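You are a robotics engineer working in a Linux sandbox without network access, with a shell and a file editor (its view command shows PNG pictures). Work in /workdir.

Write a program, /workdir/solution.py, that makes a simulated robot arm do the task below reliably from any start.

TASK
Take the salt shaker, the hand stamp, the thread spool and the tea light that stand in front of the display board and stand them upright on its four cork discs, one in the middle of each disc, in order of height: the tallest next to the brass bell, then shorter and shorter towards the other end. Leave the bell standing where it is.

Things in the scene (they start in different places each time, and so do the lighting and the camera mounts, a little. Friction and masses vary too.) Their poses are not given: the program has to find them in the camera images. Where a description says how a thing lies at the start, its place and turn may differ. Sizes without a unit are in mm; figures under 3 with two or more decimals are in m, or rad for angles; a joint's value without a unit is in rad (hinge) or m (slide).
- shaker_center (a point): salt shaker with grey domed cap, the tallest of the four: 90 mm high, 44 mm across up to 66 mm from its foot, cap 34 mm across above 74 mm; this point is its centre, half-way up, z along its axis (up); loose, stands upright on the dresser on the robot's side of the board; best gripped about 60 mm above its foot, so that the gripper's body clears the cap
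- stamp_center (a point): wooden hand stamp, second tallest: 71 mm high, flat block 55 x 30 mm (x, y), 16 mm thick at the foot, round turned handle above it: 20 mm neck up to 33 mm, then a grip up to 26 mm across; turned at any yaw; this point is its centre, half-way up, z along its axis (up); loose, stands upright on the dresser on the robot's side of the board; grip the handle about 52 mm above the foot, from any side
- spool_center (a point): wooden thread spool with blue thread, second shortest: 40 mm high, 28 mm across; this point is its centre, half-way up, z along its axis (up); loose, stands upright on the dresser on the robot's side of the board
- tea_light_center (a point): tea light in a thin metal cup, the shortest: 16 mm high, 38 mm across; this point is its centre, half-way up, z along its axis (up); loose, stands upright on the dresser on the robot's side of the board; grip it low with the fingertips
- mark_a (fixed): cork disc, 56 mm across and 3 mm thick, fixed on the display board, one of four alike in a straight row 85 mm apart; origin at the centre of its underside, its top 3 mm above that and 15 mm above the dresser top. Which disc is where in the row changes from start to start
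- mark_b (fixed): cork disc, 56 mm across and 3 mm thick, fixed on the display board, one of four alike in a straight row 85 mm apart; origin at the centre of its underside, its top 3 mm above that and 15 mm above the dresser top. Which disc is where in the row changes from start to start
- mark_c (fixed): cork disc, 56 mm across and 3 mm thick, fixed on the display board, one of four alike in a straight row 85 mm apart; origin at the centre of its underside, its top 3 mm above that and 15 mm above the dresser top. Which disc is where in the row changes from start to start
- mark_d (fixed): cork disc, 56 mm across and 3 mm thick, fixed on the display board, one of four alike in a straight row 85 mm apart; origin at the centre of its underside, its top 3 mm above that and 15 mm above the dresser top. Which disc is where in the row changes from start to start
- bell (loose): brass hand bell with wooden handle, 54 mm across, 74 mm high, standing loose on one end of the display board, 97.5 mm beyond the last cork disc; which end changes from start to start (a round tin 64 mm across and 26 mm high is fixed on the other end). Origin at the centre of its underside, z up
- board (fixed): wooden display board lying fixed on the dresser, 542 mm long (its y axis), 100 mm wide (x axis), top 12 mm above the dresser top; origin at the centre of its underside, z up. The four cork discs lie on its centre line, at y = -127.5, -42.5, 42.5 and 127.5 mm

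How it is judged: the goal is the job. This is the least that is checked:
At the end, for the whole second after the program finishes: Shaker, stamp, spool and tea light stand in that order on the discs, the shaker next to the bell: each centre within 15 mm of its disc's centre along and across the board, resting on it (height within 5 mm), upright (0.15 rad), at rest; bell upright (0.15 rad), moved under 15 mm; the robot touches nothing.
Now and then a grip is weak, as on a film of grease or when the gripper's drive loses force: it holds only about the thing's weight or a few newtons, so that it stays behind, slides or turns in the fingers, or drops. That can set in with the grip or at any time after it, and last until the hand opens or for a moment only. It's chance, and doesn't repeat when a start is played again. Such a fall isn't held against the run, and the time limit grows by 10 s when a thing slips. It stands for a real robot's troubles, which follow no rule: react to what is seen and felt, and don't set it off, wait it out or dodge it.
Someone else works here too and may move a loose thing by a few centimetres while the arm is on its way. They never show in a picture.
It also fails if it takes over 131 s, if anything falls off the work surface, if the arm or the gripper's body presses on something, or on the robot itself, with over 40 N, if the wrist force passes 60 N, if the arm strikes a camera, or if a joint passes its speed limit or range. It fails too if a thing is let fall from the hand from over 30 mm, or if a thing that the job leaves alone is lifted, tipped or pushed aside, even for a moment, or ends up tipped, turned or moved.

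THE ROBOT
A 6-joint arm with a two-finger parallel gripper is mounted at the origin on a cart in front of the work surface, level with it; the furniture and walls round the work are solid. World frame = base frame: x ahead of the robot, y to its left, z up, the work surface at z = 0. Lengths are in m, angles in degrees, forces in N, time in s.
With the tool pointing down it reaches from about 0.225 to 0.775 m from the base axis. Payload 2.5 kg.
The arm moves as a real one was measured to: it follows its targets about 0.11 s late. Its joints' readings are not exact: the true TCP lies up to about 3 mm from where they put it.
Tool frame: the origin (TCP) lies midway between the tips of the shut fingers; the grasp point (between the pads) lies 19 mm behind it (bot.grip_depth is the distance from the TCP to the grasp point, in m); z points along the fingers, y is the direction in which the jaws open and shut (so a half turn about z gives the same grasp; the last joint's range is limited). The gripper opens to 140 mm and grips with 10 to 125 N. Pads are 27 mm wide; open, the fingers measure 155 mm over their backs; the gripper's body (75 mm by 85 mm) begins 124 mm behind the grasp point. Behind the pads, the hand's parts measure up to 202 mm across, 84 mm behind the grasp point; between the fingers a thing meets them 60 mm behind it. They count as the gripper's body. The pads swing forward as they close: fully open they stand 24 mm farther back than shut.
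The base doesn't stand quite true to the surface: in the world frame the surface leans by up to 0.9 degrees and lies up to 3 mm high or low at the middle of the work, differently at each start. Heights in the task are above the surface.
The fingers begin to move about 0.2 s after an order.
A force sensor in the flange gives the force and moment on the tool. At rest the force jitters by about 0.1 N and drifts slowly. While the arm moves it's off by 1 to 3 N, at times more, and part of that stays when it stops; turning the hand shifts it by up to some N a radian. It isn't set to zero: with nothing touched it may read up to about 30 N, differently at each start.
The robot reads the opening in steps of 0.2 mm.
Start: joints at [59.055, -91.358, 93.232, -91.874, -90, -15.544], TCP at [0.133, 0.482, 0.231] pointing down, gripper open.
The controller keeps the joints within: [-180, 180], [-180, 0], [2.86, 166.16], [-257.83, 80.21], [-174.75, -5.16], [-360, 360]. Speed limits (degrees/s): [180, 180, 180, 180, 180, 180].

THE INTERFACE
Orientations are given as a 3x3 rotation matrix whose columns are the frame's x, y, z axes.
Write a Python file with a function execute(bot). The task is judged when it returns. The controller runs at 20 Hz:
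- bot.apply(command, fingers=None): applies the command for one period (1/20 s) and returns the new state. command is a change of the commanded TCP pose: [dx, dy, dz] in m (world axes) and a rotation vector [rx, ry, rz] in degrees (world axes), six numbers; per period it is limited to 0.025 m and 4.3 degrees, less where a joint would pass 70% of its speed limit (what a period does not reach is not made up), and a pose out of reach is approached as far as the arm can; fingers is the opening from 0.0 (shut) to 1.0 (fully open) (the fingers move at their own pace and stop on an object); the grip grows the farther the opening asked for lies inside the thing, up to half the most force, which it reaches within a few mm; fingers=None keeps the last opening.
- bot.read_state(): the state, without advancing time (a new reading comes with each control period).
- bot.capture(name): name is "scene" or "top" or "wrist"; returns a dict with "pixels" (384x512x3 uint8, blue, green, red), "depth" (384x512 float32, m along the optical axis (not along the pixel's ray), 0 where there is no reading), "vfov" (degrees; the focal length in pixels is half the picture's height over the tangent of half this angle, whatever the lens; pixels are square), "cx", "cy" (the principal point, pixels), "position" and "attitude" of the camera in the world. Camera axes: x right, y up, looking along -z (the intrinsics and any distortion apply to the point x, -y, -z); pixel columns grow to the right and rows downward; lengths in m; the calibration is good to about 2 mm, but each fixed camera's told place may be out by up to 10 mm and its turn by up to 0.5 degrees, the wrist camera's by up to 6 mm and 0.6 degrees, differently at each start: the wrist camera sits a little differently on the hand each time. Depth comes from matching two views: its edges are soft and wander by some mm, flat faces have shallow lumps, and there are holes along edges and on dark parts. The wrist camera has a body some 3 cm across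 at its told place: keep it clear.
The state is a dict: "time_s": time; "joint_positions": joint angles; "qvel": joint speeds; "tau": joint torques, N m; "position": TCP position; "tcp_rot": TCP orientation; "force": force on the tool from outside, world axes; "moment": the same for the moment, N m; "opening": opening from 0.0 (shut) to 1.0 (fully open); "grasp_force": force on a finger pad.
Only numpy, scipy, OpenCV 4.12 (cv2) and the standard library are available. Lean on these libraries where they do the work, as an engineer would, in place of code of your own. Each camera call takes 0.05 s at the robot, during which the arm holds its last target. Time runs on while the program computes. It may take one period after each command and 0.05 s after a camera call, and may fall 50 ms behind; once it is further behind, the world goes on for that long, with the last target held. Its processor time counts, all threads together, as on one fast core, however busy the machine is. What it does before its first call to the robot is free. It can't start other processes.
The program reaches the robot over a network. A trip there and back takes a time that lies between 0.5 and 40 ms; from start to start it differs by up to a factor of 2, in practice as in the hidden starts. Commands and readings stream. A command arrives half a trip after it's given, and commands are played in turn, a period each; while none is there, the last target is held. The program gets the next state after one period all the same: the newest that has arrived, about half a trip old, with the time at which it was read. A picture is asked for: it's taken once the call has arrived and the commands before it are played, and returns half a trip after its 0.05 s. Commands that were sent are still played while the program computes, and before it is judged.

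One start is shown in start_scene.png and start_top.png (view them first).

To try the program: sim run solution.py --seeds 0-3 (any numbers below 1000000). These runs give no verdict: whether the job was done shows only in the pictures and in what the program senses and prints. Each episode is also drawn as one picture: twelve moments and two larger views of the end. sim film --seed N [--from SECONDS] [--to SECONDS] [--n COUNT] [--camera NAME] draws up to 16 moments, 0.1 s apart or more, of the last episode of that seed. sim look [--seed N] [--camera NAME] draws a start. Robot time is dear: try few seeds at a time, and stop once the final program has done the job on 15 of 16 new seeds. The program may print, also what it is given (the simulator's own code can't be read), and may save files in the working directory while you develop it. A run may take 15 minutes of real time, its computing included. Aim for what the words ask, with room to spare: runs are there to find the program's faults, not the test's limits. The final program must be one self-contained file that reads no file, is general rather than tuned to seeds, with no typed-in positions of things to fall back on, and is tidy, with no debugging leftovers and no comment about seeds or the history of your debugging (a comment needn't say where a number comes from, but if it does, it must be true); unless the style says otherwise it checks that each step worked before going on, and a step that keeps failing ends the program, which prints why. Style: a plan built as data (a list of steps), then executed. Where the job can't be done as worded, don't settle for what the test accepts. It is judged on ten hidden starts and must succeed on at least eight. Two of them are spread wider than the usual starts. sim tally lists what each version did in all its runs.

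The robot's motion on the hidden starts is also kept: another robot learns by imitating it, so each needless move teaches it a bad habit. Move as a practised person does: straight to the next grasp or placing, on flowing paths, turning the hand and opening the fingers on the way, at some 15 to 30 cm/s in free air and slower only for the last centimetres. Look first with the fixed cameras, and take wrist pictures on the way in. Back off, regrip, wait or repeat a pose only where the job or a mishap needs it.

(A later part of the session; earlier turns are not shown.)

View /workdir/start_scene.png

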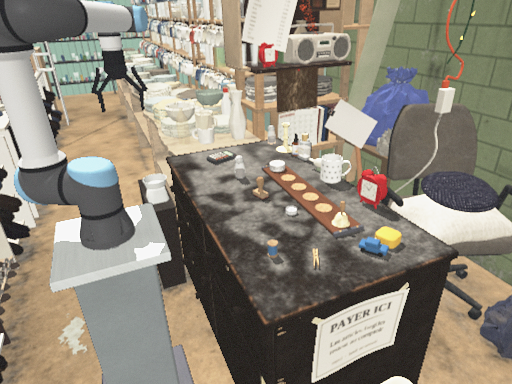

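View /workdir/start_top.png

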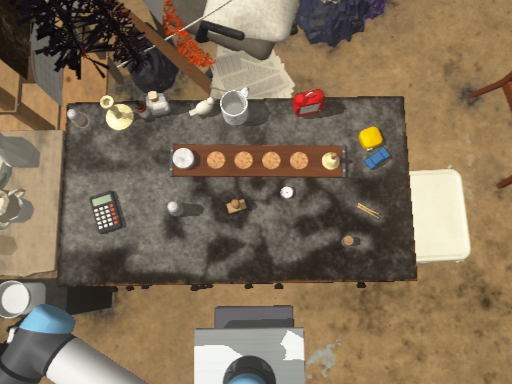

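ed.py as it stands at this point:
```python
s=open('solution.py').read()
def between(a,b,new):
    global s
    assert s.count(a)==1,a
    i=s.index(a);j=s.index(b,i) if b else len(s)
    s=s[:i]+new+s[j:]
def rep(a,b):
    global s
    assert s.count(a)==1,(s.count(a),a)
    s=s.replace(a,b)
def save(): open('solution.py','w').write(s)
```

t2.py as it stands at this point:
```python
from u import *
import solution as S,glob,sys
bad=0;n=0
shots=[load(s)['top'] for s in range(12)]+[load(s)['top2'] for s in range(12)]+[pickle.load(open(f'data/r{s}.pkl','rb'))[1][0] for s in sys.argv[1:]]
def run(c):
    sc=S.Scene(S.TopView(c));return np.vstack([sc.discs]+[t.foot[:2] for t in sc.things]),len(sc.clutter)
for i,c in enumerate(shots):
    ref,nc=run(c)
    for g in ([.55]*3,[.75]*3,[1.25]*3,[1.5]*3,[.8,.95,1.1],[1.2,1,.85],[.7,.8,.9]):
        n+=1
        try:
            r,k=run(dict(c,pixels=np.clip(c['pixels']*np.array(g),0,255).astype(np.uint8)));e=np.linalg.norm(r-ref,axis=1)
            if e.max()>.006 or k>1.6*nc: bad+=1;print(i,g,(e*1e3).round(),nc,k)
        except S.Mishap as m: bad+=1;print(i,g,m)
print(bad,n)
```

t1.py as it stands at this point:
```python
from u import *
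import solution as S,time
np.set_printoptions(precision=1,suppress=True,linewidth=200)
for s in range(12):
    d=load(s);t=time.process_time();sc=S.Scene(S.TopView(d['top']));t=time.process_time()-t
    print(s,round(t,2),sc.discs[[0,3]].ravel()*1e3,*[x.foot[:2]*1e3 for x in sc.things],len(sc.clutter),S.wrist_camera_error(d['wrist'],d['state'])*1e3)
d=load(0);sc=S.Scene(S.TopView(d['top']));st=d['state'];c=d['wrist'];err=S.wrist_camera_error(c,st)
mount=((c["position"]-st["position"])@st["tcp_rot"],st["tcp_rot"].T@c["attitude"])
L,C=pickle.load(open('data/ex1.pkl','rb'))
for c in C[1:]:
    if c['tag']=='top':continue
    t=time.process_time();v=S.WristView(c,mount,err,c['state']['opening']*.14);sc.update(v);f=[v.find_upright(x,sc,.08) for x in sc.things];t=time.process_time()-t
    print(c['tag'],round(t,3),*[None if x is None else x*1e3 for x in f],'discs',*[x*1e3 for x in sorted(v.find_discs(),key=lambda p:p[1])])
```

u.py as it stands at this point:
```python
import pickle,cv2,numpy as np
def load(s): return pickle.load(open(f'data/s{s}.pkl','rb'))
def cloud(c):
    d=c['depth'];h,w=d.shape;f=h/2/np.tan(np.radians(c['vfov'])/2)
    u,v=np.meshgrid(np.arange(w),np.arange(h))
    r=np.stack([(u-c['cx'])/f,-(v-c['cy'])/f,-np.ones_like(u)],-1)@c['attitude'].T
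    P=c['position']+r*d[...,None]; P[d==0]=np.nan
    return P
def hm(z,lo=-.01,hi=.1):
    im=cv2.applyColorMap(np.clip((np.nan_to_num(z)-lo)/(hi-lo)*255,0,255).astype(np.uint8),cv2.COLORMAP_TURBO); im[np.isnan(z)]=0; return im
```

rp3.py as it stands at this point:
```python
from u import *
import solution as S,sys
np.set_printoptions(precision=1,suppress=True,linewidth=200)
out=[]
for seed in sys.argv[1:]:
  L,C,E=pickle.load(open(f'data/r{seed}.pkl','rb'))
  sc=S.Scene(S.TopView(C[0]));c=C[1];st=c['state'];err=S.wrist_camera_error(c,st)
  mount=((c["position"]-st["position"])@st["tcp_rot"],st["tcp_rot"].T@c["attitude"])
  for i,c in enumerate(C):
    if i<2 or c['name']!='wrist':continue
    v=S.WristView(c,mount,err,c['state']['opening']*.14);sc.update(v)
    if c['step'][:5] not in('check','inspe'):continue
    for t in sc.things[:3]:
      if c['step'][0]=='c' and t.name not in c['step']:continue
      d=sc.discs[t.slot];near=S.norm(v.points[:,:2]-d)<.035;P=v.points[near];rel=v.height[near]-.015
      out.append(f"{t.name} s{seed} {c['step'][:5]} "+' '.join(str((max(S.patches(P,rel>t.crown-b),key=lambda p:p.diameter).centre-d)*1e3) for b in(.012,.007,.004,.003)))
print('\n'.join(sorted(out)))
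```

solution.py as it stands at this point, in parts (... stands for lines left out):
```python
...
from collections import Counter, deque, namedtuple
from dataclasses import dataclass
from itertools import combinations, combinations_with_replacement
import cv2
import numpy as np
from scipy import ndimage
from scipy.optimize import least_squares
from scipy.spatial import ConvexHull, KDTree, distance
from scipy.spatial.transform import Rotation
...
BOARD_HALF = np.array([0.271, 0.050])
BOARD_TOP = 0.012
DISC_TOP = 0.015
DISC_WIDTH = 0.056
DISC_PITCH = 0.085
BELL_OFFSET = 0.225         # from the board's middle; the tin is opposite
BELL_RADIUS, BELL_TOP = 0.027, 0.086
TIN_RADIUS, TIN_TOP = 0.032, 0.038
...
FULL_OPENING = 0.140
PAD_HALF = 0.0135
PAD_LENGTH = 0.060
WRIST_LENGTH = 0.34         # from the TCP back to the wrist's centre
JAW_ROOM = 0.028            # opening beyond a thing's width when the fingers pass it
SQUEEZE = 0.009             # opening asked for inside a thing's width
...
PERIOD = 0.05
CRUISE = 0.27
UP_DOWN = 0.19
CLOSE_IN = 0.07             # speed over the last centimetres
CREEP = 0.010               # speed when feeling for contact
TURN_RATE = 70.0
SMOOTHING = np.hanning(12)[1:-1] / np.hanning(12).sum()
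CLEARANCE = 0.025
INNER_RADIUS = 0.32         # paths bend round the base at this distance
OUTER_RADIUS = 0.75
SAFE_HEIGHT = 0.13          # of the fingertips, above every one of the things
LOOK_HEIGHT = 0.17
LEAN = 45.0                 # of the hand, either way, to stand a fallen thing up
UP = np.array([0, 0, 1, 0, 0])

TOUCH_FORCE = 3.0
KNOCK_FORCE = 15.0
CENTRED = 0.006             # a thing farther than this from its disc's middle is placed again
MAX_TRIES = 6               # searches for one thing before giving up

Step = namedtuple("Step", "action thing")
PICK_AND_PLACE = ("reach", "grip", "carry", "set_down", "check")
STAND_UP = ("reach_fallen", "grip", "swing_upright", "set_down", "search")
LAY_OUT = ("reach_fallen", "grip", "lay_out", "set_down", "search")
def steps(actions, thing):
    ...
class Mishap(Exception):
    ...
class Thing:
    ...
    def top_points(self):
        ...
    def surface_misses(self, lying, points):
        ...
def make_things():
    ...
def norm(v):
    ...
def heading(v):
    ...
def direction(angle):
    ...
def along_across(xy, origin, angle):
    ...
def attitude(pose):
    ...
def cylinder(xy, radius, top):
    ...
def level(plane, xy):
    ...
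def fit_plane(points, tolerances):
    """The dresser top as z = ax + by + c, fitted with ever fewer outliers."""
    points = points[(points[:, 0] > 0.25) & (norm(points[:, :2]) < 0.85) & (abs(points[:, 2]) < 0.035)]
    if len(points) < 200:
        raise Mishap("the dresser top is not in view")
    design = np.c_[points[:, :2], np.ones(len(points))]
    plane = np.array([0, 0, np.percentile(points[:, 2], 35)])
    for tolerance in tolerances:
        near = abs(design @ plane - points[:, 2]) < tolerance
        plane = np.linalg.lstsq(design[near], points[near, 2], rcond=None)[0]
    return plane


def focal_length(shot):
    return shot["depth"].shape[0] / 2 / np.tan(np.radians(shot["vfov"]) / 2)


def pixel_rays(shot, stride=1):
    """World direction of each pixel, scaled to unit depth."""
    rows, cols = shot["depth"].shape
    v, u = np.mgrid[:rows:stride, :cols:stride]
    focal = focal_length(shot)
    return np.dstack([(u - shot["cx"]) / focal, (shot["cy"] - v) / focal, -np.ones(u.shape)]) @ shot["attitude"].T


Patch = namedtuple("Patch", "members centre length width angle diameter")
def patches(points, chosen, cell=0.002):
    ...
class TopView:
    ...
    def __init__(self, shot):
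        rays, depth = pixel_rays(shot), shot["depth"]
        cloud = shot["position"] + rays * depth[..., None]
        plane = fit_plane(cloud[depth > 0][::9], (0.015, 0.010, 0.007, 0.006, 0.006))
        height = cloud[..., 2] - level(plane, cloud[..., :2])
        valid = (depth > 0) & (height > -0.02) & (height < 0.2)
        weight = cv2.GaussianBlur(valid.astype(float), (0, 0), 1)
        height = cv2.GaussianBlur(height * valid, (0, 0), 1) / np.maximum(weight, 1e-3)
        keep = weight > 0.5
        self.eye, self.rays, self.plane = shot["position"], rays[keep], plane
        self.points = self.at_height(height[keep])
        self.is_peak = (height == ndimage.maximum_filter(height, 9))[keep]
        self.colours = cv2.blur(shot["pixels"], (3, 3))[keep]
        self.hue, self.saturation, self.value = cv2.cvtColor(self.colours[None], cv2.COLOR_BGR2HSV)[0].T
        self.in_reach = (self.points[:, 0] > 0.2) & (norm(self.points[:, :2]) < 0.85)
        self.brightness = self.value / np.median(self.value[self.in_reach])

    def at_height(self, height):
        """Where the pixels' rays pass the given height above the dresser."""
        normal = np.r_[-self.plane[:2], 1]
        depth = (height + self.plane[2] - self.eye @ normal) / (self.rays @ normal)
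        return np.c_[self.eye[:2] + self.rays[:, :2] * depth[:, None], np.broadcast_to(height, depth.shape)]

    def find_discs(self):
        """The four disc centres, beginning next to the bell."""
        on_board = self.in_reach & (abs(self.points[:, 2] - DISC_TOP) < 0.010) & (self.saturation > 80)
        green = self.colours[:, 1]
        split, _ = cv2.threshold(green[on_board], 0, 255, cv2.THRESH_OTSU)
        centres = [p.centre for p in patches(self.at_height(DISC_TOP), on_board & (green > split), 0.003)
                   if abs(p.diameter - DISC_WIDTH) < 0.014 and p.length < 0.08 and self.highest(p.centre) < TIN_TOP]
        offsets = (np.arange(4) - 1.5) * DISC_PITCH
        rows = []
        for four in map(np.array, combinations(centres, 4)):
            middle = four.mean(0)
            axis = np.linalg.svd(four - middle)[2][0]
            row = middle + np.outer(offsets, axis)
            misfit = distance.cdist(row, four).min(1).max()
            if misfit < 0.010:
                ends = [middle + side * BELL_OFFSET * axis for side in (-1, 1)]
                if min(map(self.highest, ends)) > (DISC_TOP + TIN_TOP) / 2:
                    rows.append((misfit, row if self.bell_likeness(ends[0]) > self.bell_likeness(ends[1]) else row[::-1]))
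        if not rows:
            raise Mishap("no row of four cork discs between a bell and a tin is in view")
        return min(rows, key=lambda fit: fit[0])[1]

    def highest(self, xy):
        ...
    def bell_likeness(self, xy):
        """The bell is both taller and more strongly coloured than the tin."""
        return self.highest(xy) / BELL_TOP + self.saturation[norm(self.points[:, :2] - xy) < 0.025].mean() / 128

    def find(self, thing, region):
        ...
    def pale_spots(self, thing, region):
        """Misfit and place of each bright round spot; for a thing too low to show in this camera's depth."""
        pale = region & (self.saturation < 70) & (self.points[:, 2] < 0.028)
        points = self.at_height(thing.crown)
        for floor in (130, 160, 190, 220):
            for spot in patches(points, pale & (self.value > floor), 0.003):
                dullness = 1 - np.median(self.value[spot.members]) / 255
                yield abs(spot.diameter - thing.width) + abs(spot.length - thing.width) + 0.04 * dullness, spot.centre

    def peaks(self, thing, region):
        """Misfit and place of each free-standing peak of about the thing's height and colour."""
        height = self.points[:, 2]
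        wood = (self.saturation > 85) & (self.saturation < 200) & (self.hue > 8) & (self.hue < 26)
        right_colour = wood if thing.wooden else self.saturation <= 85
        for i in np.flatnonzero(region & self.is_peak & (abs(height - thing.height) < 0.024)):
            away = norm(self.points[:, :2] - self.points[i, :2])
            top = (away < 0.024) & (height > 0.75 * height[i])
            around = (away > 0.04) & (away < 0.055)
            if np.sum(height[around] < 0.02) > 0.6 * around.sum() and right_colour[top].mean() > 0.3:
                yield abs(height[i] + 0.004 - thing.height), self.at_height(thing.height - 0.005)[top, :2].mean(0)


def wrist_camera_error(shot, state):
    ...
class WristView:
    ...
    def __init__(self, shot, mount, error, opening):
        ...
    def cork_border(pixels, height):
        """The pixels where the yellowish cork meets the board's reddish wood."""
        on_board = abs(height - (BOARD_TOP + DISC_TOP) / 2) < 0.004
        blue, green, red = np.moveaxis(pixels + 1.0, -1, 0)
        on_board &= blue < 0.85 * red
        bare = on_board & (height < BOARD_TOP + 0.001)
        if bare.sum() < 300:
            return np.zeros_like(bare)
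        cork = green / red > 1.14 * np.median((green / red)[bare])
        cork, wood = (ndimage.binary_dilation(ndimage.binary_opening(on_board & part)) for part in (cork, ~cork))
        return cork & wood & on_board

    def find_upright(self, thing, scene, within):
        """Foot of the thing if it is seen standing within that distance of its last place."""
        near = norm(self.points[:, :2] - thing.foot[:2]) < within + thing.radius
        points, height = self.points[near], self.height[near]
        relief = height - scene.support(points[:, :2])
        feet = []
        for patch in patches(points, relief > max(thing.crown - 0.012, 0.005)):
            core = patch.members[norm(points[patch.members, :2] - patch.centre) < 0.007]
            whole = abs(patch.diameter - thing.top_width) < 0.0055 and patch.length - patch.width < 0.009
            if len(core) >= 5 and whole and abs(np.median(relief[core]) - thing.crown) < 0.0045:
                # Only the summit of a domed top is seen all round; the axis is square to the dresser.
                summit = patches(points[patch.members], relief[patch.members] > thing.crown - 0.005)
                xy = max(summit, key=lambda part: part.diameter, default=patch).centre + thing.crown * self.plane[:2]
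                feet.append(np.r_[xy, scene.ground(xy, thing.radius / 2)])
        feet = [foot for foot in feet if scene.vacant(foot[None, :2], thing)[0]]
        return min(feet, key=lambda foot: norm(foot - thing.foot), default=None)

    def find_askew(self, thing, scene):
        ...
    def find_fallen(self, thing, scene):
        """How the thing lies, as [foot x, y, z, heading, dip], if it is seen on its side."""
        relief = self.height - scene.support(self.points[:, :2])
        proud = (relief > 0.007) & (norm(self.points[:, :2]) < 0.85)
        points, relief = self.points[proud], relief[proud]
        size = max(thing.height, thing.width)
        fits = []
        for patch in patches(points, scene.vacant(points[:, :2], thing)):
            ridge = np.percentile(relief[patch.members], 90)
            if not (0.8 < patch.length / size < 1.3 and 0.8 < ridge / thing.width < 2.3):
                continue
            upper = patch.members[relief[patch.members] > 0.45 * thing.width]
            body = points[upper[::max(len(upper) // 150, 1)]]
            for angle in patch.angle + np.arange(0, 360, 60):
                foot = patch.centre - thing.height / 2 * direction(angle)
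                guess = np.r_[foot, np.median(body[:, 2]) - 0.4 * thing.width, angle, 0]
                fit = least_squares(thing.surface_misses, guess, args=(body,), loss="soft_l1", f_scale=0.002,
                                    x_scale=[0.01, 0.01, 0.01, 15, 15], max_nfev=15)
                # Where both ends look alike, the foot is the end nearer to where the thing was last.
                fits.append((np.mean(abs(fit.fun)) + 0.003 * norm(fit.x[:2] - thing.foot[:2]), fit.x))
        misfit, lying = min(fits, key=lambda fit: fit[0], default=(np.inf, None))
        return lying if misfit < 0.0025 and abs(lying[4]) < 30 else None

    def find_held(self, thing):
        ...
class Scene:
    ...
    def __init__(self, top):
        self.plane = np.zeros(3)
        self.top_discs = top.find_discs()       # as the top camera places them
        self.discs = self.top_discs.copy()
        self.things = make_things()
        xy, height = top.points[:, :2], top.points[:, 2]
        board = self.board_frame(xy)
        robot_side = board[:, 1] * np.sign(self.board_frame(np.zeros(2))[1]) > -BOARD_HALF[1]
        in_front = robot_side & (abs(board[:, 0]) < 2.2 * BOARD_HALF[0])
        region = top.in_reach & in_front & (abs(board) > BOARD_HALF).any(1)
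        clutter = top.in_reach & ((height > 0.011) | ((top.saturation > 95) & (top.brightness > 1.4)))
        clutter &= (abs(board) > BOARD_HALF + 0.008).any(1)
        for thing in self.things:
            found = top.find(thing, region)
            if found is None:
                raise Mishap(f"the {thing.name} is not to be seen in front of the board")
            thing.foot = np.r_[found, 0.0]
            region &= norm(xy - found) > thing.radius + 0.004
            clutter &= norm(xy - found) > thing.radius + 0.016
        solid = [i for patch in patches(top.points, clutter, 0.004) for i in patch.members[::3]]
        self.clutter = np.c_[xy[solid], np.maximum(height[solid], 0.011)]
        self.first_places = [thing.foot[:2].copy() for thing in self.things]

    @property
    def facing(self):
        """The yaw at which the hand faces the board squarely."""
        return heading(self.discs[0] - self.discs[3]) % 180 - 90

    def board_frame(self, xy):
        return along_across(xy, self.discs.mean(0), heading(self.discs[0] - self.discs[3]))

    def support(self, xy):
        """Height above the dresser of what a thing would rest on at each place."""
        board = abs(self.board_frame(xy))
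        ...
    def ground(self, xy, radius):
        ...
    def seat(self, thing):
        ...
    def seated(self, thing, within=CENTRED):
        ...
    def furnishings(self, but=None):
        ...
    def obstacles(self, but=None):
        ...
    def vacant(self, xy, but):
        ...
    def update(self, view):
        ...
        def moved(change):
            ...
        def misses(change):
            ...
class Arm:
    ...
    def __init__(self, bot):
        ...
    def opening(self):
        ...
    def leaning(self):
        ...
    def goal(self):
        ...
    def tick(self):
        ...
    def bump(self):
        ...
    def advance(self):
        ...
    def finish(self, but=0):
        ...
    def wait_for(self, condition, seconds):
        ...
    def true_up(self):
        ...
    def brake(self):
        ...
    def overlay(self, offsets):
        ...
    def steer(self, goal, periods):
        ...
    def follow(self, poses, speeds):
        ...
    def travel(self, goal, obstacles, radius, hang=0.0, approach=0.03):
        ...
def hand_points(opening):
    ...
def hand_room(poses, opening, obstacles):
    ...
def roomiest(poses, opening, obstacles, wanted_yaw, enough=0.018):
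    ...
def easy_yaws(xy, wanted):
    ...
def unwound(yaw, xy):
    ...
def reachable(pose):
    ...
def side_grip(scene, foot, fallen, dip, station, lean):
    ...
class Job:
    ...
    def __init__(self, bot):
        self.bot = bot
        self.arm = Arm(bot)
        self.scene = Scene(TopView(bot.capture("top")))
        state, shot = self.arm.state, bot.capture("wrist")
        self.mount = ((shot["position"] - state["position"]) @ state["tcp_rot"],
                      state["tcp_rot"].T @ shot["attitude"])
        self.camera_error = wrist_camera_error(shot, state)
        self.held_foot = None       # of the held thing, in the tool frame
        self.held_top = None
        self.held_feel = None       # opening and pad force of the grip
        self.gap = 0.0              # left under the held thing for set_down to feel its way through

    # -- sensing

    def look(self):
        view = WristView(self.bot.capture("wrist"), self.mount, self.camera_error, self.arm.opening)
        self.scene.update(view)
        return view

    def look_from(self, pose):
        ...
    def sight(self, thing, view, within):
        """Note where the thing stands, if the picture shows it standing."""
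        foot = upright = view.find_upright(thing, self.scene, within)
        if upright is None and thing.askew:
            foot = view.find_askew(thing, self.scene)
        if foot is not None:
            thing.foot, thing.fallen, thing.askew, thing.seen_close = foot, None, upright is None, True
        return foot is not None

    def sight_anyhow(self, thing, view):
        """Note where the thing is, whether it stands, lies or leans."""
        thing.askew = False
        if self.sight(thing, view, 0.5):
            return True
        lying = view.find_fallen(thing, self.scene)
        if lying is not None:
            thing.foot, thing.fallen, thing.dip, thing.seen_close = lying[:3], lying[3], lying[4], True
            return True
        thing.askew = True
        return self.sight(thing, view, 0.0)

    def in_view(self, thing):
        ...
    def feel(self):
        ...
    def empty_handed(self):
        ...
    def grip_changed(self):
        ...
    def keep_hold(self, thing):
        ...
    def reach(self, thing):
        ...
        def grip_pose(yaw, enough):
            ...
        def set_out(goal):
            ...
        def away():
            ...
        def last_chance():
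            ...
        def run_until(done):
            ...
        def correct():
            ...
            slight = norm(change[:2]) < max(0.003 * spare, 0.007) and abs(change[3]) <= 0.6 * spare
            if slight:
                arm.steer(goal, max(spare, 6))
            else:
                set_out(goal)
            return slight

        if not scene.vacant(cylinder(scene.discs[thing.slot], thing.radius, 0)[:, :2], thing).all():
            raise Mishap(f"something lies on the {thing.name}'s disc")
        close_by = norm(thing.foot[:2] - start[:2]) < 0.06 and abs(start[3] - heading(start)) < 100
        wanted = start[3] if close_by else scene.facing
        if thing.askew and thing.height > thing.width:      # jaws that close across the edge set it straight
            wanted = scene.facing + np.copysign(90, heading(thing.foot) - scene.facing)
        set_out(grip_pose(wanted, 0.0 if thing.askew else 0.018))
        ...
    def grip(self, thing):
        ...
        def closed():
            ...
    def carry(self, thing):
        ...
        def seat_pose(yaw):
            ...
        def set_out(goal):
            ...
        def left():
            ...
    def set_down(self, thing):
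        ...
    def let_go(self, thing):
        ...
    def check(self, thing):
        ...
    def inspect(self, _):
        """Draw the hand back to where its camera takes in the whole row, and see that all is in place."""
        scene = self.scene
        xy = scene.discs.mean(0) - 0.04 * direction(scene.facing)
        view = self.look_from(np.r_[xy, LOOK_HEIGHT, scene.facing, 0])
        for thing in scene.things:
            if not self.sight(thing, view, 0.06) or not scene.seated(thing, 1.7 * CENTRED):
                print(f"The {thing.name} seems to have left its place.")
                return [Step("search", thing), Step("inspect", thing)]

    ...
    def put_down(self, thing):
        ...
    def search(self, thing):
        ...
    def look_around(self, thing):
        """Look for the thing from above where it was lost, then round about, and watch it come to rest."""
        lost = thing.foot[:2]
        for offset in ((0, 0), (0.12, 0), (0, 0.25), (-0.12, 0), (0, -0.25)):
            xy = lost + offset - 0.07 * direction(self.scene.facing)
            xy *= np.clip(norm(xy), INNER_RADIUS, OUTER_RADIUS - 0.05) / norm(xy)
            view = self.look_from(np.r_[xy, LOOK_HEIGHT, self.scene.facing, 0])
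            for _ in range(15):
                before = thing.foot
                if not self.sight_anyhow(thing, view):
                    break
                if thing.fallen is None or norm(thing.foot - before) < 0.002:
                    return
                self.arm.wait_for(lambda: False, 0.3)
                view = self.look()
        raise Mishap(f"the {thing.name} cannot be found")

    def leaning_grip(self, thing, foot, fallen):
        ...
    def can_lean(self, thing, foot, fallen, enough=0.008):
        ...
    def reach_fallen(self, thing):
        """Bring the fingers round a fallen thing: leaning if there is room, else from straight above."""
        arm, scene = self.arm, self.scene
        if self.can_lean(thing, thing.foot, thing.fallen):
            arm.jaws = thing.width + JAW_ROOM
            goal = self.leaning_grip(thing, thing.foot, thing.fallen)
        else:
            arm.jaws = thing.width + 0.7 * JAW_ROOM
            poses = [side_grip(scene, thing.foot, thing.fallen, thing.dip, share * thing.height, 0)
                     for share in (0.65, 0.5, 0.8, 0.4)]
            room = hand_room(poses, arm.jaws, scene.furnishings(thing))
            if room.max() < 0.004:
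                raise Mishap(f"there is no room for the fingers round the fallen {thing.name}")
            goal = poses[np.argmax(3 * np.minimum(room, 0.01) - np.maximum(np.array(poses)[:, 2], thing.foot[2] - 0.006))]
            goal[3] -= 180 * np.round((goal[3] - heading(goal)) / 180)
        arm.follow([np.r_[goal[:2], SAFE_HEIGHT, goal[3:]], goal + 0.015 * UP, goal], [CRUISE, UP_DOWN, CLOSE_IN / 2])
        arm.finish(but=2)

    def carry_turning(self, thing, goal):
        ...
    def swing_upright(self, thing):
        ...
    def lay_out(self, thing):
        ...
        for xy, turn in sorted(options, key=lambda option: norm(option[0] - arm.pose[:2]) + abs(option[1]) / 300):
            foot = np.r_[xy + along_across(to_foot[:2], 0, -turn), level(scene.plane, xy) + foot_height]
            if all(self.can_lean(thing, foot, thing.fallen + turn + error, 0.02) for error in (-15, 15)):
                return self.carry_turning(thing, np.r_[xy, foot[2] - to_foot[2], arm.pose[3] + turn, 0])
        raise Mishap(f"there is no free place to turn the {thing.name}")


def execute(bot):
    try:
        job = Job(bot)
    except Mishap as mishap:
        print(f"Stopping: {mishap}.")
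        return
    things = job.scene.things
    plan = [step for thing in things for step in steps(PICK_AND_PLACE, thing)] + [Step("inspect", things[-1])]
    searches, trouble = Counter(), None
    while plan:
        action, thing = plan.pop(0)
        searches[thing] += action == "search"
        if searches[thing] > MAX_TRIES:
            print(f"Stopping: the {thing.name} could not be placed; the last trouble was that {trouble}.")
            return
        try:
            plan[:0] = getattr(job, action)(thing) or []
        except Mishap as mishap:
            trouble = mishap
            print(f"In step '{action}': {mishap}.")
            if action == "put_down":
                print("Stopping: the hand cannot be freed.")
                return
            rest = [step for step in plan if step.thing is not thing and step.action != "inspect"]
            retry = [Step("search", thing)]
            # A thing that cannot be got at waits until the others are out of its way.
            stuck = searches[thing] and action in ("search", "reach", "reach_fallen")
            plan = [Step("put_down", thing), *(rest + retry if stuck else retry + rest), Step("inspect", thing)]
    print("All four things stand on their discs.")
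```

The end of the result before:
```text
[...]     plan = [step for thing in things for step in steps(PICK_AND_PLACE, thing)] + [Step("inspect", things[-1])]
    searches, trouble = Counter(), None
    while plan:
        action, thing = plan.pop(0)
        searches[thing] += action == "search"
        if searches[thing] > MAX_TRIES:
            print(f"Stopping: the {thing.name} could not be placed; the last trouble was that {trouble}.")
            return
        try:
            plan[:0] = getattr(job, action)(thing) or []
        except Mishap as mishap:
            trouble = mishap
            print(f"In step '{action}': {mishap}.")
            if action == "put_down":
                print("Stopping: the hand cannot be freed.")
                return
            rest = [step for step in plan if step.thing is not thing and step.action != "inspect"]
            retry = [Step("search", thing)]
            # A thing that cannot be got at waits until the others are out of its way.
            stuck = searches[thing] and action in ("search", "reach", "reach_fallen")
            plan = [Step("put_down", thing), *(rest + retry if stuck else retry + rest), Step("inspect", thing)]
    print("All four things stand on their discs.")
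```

```bash
cd /workdir; python3 - <<'E'
from ed import *
between('        self.colours = cv2.blur(',"    def at_height",'''        self.in_reach = (self.points[:, 0] > 0.2) & (norm(self.points[:, :2]) < WORK_RADIUS)
        # Colours are taken relative to the dresser's, which cancels the light's strength and tint.
        colours = cv2.blur(shot["pixels"], (3, 3))[keep] + 1.0
        blue, self.brightness, red = (colours / np.median(colours[self.in_reach], axis=0)).T
        self.warmth = 1 - blue / red

''')
rep('''& (self.saturation > 80)
        green = self.colours[:, 1]
''','''& (self.warmth > WARM)
        green = np.clip(80 * self.brightness, 0, 255).astype(np.uint8)
''')
rep('''                    rows.append((misfit, row if self.bell_likeness(ends[0]) > self.bell_likeness(ends[1]) else row[::-1]))
''','''                    first, last = map(self.bell_likeness, ends)
                    rows.append((misfit, row if first > last else row[::-1]))
''')
rep("more strongly coloured than","warmer in colour than")
rep("self.saturation[norm(self.points[:, :2] - xy) < 0.025].mean() / 128","self.warmth[norm(self.points[:, :2] - xy) < 0.025].mean()")
between("        pale = region &","    def peaks(",'''        pale = region & (self.warmth > -0.7) & (self.warmth < WARM) & (self.points[:, 2] < 0.028)
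        points = self.at_height(thing.crown)
        white = np.percentile(self.brightness[self.in_reach], 99.7)
        for share in (0.7, 0.8, 0.9):
            for spot in patches(points, pale & (self.brightness > share * white), 0.003):
                misfit = abs(spot.diameter - thing.width) + abs(spot.length - spot.width)
                if misfit < 0.02:
                    inside = np.median(self.brightness[spot.members])
                    around = np.median(self.brightness[abs(norm(points[:, :2] - spot.centre) - 0.028) < 0.003])
                    yield misfit + 0.04 * max(1 - inside / white, 0) + 0.06 * max(around / inside - 0.6, 0), spot.centre

''')
between("        wood = (self.saturation > 85)","        for i in np.flatnonzero(region",'''        least, most = (WARM, 0.75) if thing.wooden else (-0.7, WARM)
        right_colour = (self.warmth > least) & (self.warmth < most)
''')
rep("((top.saturation > 95) & (top.brightness > 1.4))","((top.warmth > 1.5 * WARM) & (top.brightness > 1.2))")
rep("(norm(points[:, :2]) < 0.85) & (abs(points[:, 2]) < 0.035)]","(norm(points[:, :2]) < WORK_RADIUS) & (abs(points[:, 2]) < 0.035)]")
rep("(norm(self.points[:, :2]) < 0.85)","(norm(self.points[:, :2]) < WORK_RADIUS)")
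rep("TOUCH_FORCE = 3.0","# Sensing and checking\nWORK_RADIUS = 0.85          # nothing farther from the base is looked at\nWARM = 0.14                 # wood and cork have at least this much less blue for their red than the dresser\nTOUCH_FORCE = 3.0")
rep('''            if found is None:
                raise Mishap(f"the {thing.name} is not to be seen in front of the board")
            thing.foot''','''            if found is None:
                self.unseen.append(thing)
                thing.foot = np.r_[self.before_board(0, 0.2), 0.0]
                continue
            thing.foot''')
rep("        self.things = make_things()\n","        self.things = make_things()\n        self.unseen = []                        # things that the wrist camera will have to search for\n")
rep("    def board_frame(self",'''    def before_board(self, along, ahead):
        """The place that far along the board from its middle, and that far on the robot's side of it."""
        return self.discs.mean(0) + along * direction(self.facing + 90) - ahead * direction(self.facing)

    def board_frame(self''')
rep('''        xy = scene.discs.mean(0) - 0.04 * direction(scene.facing)
        view = self.look_from(np.r_[xy, LOOK''','''        view = self.look_from(np.r_[scene.before_board(0, 0.04), LOOK''')
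rep("for foot in feet if scene.vacant(","for foot in feet if norm(foot - thing.foot) < 0.05 or scene.vacant(")
rep("cylinder(scene.discs[thing.slot], thing.radius, 0)","cylinder(scene.discs[thing.slot], 0.012, 0)")
rep('''        thing.askew = True
        return self.sight(thing, view, 0.0)
''','''        foot = view.find_askew(thing, self.scene)
        if foot is not None:
            thing.foot, thing.fallen, thing.askew, thing.seen_close = foot, None, True, True
        return foot is not None
''')
between("        lost = thing.foot[:2]\n","            for _ in range(15)",'''        scene, lost = self.scene, thing.foot[:2]
        side = np.copysign(0.22, lost[1] - scene.discs[:, 1].mean())
        farther = [scene.before_board(*place) for place in ((side, 0.05), (side, 0.22), (-side, 0.22), (-side, 0.05))]
        for place in [lost, lost + 0.11 * direction(scene.facing)] + farther:
            xy = place - 0.07 * direction(scene.facing)     # the camera sees best ahead of the fingers
            xy *= np.clip(norm(xy), INNER_RADIUS, OUTER_RADIUS - 0.05) / norm(xy)
            view = self.look_from(np.r_[xy, LOOK_HEIGHT, scene.facing, 0])
''')
rep('''    plan = [step for thing in things for step in steps(PICK_AND_PLACE, thing)] + [Step("inspect", things[-1])]
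''','''    plan = make_plan(job.scene)
''')
rep("    things = job.scene.things\n","")
rep("def execute(bot):",'''# ---------------------------------------------------------------- the plan

def make_plan(scene):
    """Tallest first, so that what is left in front of the board is never in the way of the hand."""
    plan = []
    for thing in scene.things:
        plan += steps(("search",) if thing in scene.unseen else PICK_AND_PLACE, thing)
    return plan + [Step("inspect", scene.things[-1])]


def execute(bot):''')
rep("so that what is left in front of the board is never in the way of the hand.","so that nothing left in front of the board is taller than the thing being picked.")
rep("        self.scene = Scene(TopView(bot.capture(\"top\")))\n","        self.scene = self.survey()\n")
rep("    def look(self):",'''    def survey(self, retries=2):
        try:
            return Scene(TopView(self.bot.capture("top")))
        except Mishap:
            if not retries:
                raise
            return self.survey(retries - 1)

    def look(self):''')
rep('''            goal = poses[np.argmax(3 * np.minimum(room, 0.01) - np.maximum(np.array(poses)[:, 2], thing.foot[2] - 0.006))]
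''','''            too_high = np.maximum(np.array(poses)[:, 2] - thing.foot[2] + 0.006, 0)
            goal = poses[np.argmax(3 * np.minimum(room, 0.01) - too_high)]
''')
rep("searches, trouble = Counter(), None","searches, trouble = Counter(), \"it did not stay in its place\"")
rep('''def focal_length(shot):
    return shot["depth"].shape[0] / 2 / np.tan(np.radians(shot["vfov"]) / 2)


''','');rep("focal = focal_length(shot)","focal = rows / 2 / np.tan(np.radians(shot[\"vfov\"]) / 2)")
save()
E
OPENBLAS_NUM_THREADS=1 python3 t2.py; OPENBLAS_NUM_THREADS=1 python3 t1.py 2>&1 | head -12; awk 'length>120{print FILENAME": "FNR}' solution.py
```

```text
4 [1.5, 1.5, 1.5] no row of four cork discs between a bell and a tin is in view
5 [1.5, 1.5, 1.5] no row of four cork discs between a bell and a tin is in view
8 [1.5, 1.5, 1.5] no row of four cork discs between a bell and a tin is in view
9 [1.5, 1.5, 1.5] no row of four cork discs between a bell and a tin is in view
16 [1.5, 1.5, 1.5] no row of four cork discs between a bell and a tin is in view
17 [1.25, 1.25, 1.25] no row of four cork discs between a bell and a tin is in view
17 [1.5, 1.5, 1.5] no row of four cork discs between a bell and a tin is in view
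20 [1.5, 1.5, 1.5] no row of four cork discs between a bell and a tin is in view
21 [1.5, 1.5, 1.5] no row of four cork discs between a bell and a tin is in view
9 168
0 0.14 [630.9 -61.  677.8 189.6] [ 378.8 -190.1] [549.1  87.7] [ 474.5 -138.5] [400.7 271.4] 1302 [-2.6  2.5 -1.3]
1 0.11 [680.7  -5.1 639.6 246.5] [ 510.8 -130.7] [359.3 301.9] [500.1  21.8] [394.5 141.3] 1193 [-1.5 -3.1 -0.6]
2 0.11 [ 676.3  109.4  638.2 -142.7] [530.4 233.3] [513.5 -42.3] [479.1  95. ] [ 374.7 -315.4] 1245 [-3.9  1.6  1.2]
3 0.1 [ 627.7   82.9  636.  -172. ] [ 509.4 -175.9] [365.6 218.2] [479.3   1.4] [430.5 171.7] 1494 [ 1.3  0.8 -2.2]
4 0.1 [ 586.  -123.   626.2  128.8] [ 392.7 -112.3] [492.9 279.5] [ 375.  -252.1] [454.6  52.8] 1314 [3.  0.7 3.9]
5 0.11 [666.1 -53.3 687.  200.8] [531.4  88.8] [486.4 -37.7] [356.8 265.4] [ 422.7 -326.3] 1343 [5.5 2.1 2.1]
6 0.11 [606.  216.  595.2 -38.8] [ 410.1 -112.4] [ 462.7 -207.7] [506.7  96.6] [456.6 324.7] 1363 [ 1.1  2.5 -4.1]
7 0.1 [621.8  42.5 646.3 296.3] [485.4 -82.3] [ 520.4 -272.5] [534.7 333.1] [493.8 105.8] 1200 [ 1.  -0.8 -1.3]
8 0.11 [621.4 185.8 648.4 -67.8] [ 337.2 -312.7] [ 484.3 -112.3] [390.4 179.9] [472. 234.] 1321 [-1.2 -1.2 -1.3]
9 0.11 [ 678.1 -135.7  652.9  118. ] [ 491.4 -202. ] [540.2  90.3] [ 491.6 -267.3] [409.4 311.7] 1250 [ 0.2  3.4 -1. ]
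10 0.1 [ 666.9   70.7  633.8 -182.1] [508.  -95.4] [ 401.8 -258.7] [526.6  53.9] [519.5 136.5] 1192 [-2.5 -3.   3.1]
11 0.11 [556.8 179.6 512.8 -71.6] [404.8   7.1] [ 353.1 -229.2] [381.2 203. ] [ 467.7 -264.9] 1523 [-3.9  2.9  2.2]
```

```bash
cd /workdir; python3 - <<'E'
from ed import *
between("        on_board = self.in_reach & (abs(self.points[:, 2] - DISC_TOP)","                   if abs(p.diameter - DISC",'''        on_board = self.in_reach & (abs(self.points[:, 2] - DISC_TOP) < 0.011)
        wood = np.percentile(self.brightness[on_board & (self.warmth > WARM)], 40)
        cork = on_board & (self.brightness > 1.5 * wood)
        centres = [p.centre for p in patches(self.at_height(DISC_TOP), cork, 0.003)
''')
rep("blue < 0.85 * red","blue < 0.95 * red")
save()
E
OPENBLAS_NUM_THREADS=1 python3 t2.py; OPENBLAS_NUM_THREADS=1 python3 t1.py 2>&1 | head -12|cut -c1-50
cat > t3.py <<'E'
from u import *
import solution as S,copy
for seed in (0,2,6,9,11):
  L,C,E=pickle.load(open(f'data/r{seed}.pkl','rb'))
  sc0=S.Scene(S.TopView(C[0]));c=C[1];st=c['state'];err=S.wrist_camera_error(c,st)
  mount=((c["position"]-st["position"])@st["tcp_rot"],st["tcp_rot"].T@c["attitude"])
  cs=[c for c in C if 'shaker' in c['step'] and c['step'][:5] in('reach','grip:','carry')]
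  def run(g,sh):
    sc=copy.deepcopy(sc0)
    if sh is not None: sc.discs=ref+sh
    for c in cs: sc.update(S.WristView(dict(c,pixels=np.clip(c['pixels']*np.array(g),0,255).astype(np.uint8)),mount,err,c['state']['opening']*.14))
    return sc.discs
  ref=run(1,None)
  print(seed,[round(max(np.linalg.norm(run(g,.024*S.direction(a))[0]-ref[0]) for a in(0,90,200,300))*1e3,1) for g in(1,.55,1.15,1.3,[.8,.95,1.1],[1.2,1,.85])])
E
OPENBLAS_NUM_THREADS=1 python3 t3.py
```

```text
8 [1.5, 1.5, 1.5] [  0.   0.   0.   0.   0.   0. 240.   1.] 1321 1251
20 [1.5, 1.5, 1.5] [  0.   0.   0.   0.   0.   0. 148.   1.] 1317 1314
2 168
0 0.13 [630.6 -61.2 677.6 189.4] [ 378.8 -190.1] [
1 0.11 [679.6  -4.9 639.7 247. ] [ 510.8 -130.7] [
2 0.1 [ 675.8  109.4  638.5 -142.8] [530.4 233.3] 
3 0.1 [ 628.1   83.   635.7 -171.9] [ 509.4 -175.9
4 0.1 [ 585.9 -122.1  626.4  129.7] [ 392.7 -112.3
5 0.11 [666.  -53.  686.8 201.1] [531.4  88.8] [48
6 0.12 [605.7 216.  595.5 -38.8] [ 410.1 -112.4] [
7 0.11 [622.2  44.  646.2 297.9] [485.4 -82.3] [ 5
8 0.12 [622.5 186.2 647.3 -67.6] [ 337.2 -312.7] [
9 0.12 [ 678.  -135.9  653.3  117.9] [ 491.4 -202.
10 0.11 [ 666.5   71.1  633.9 -181.9] [508.  -95.4
11 0.11 [556.6 180.1 512.7 -71.1] [404.8   7.1] [ 
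0 [np.float64(0.0), np.float64(0.1), np.float64(0.1), np.float64(0.2), np.float64(0.1), np.float64(0.0)]
2 [np.float64(24.0), np.float64(24.0), np.float64(24.0), np.float64(24.0), np.float64(24.0), np.float64(0.1)]
6 [np.float64(0.0), np.float64(0.1), np.float64(0.0), np.float64(0.3), np.float64(0.0), np.float64(0.0)]
9 [np.float64(0.0), np.float64(0.0), np.float64(0.0), np.float64(0.5), np.float64(0.0), np.float64(0.1)]
11 [np.float64(0.0), np.float64(0.1), np.float64(0.2), np.float64(0.7), np.float64(0.0), np.float64(0.1)]
```

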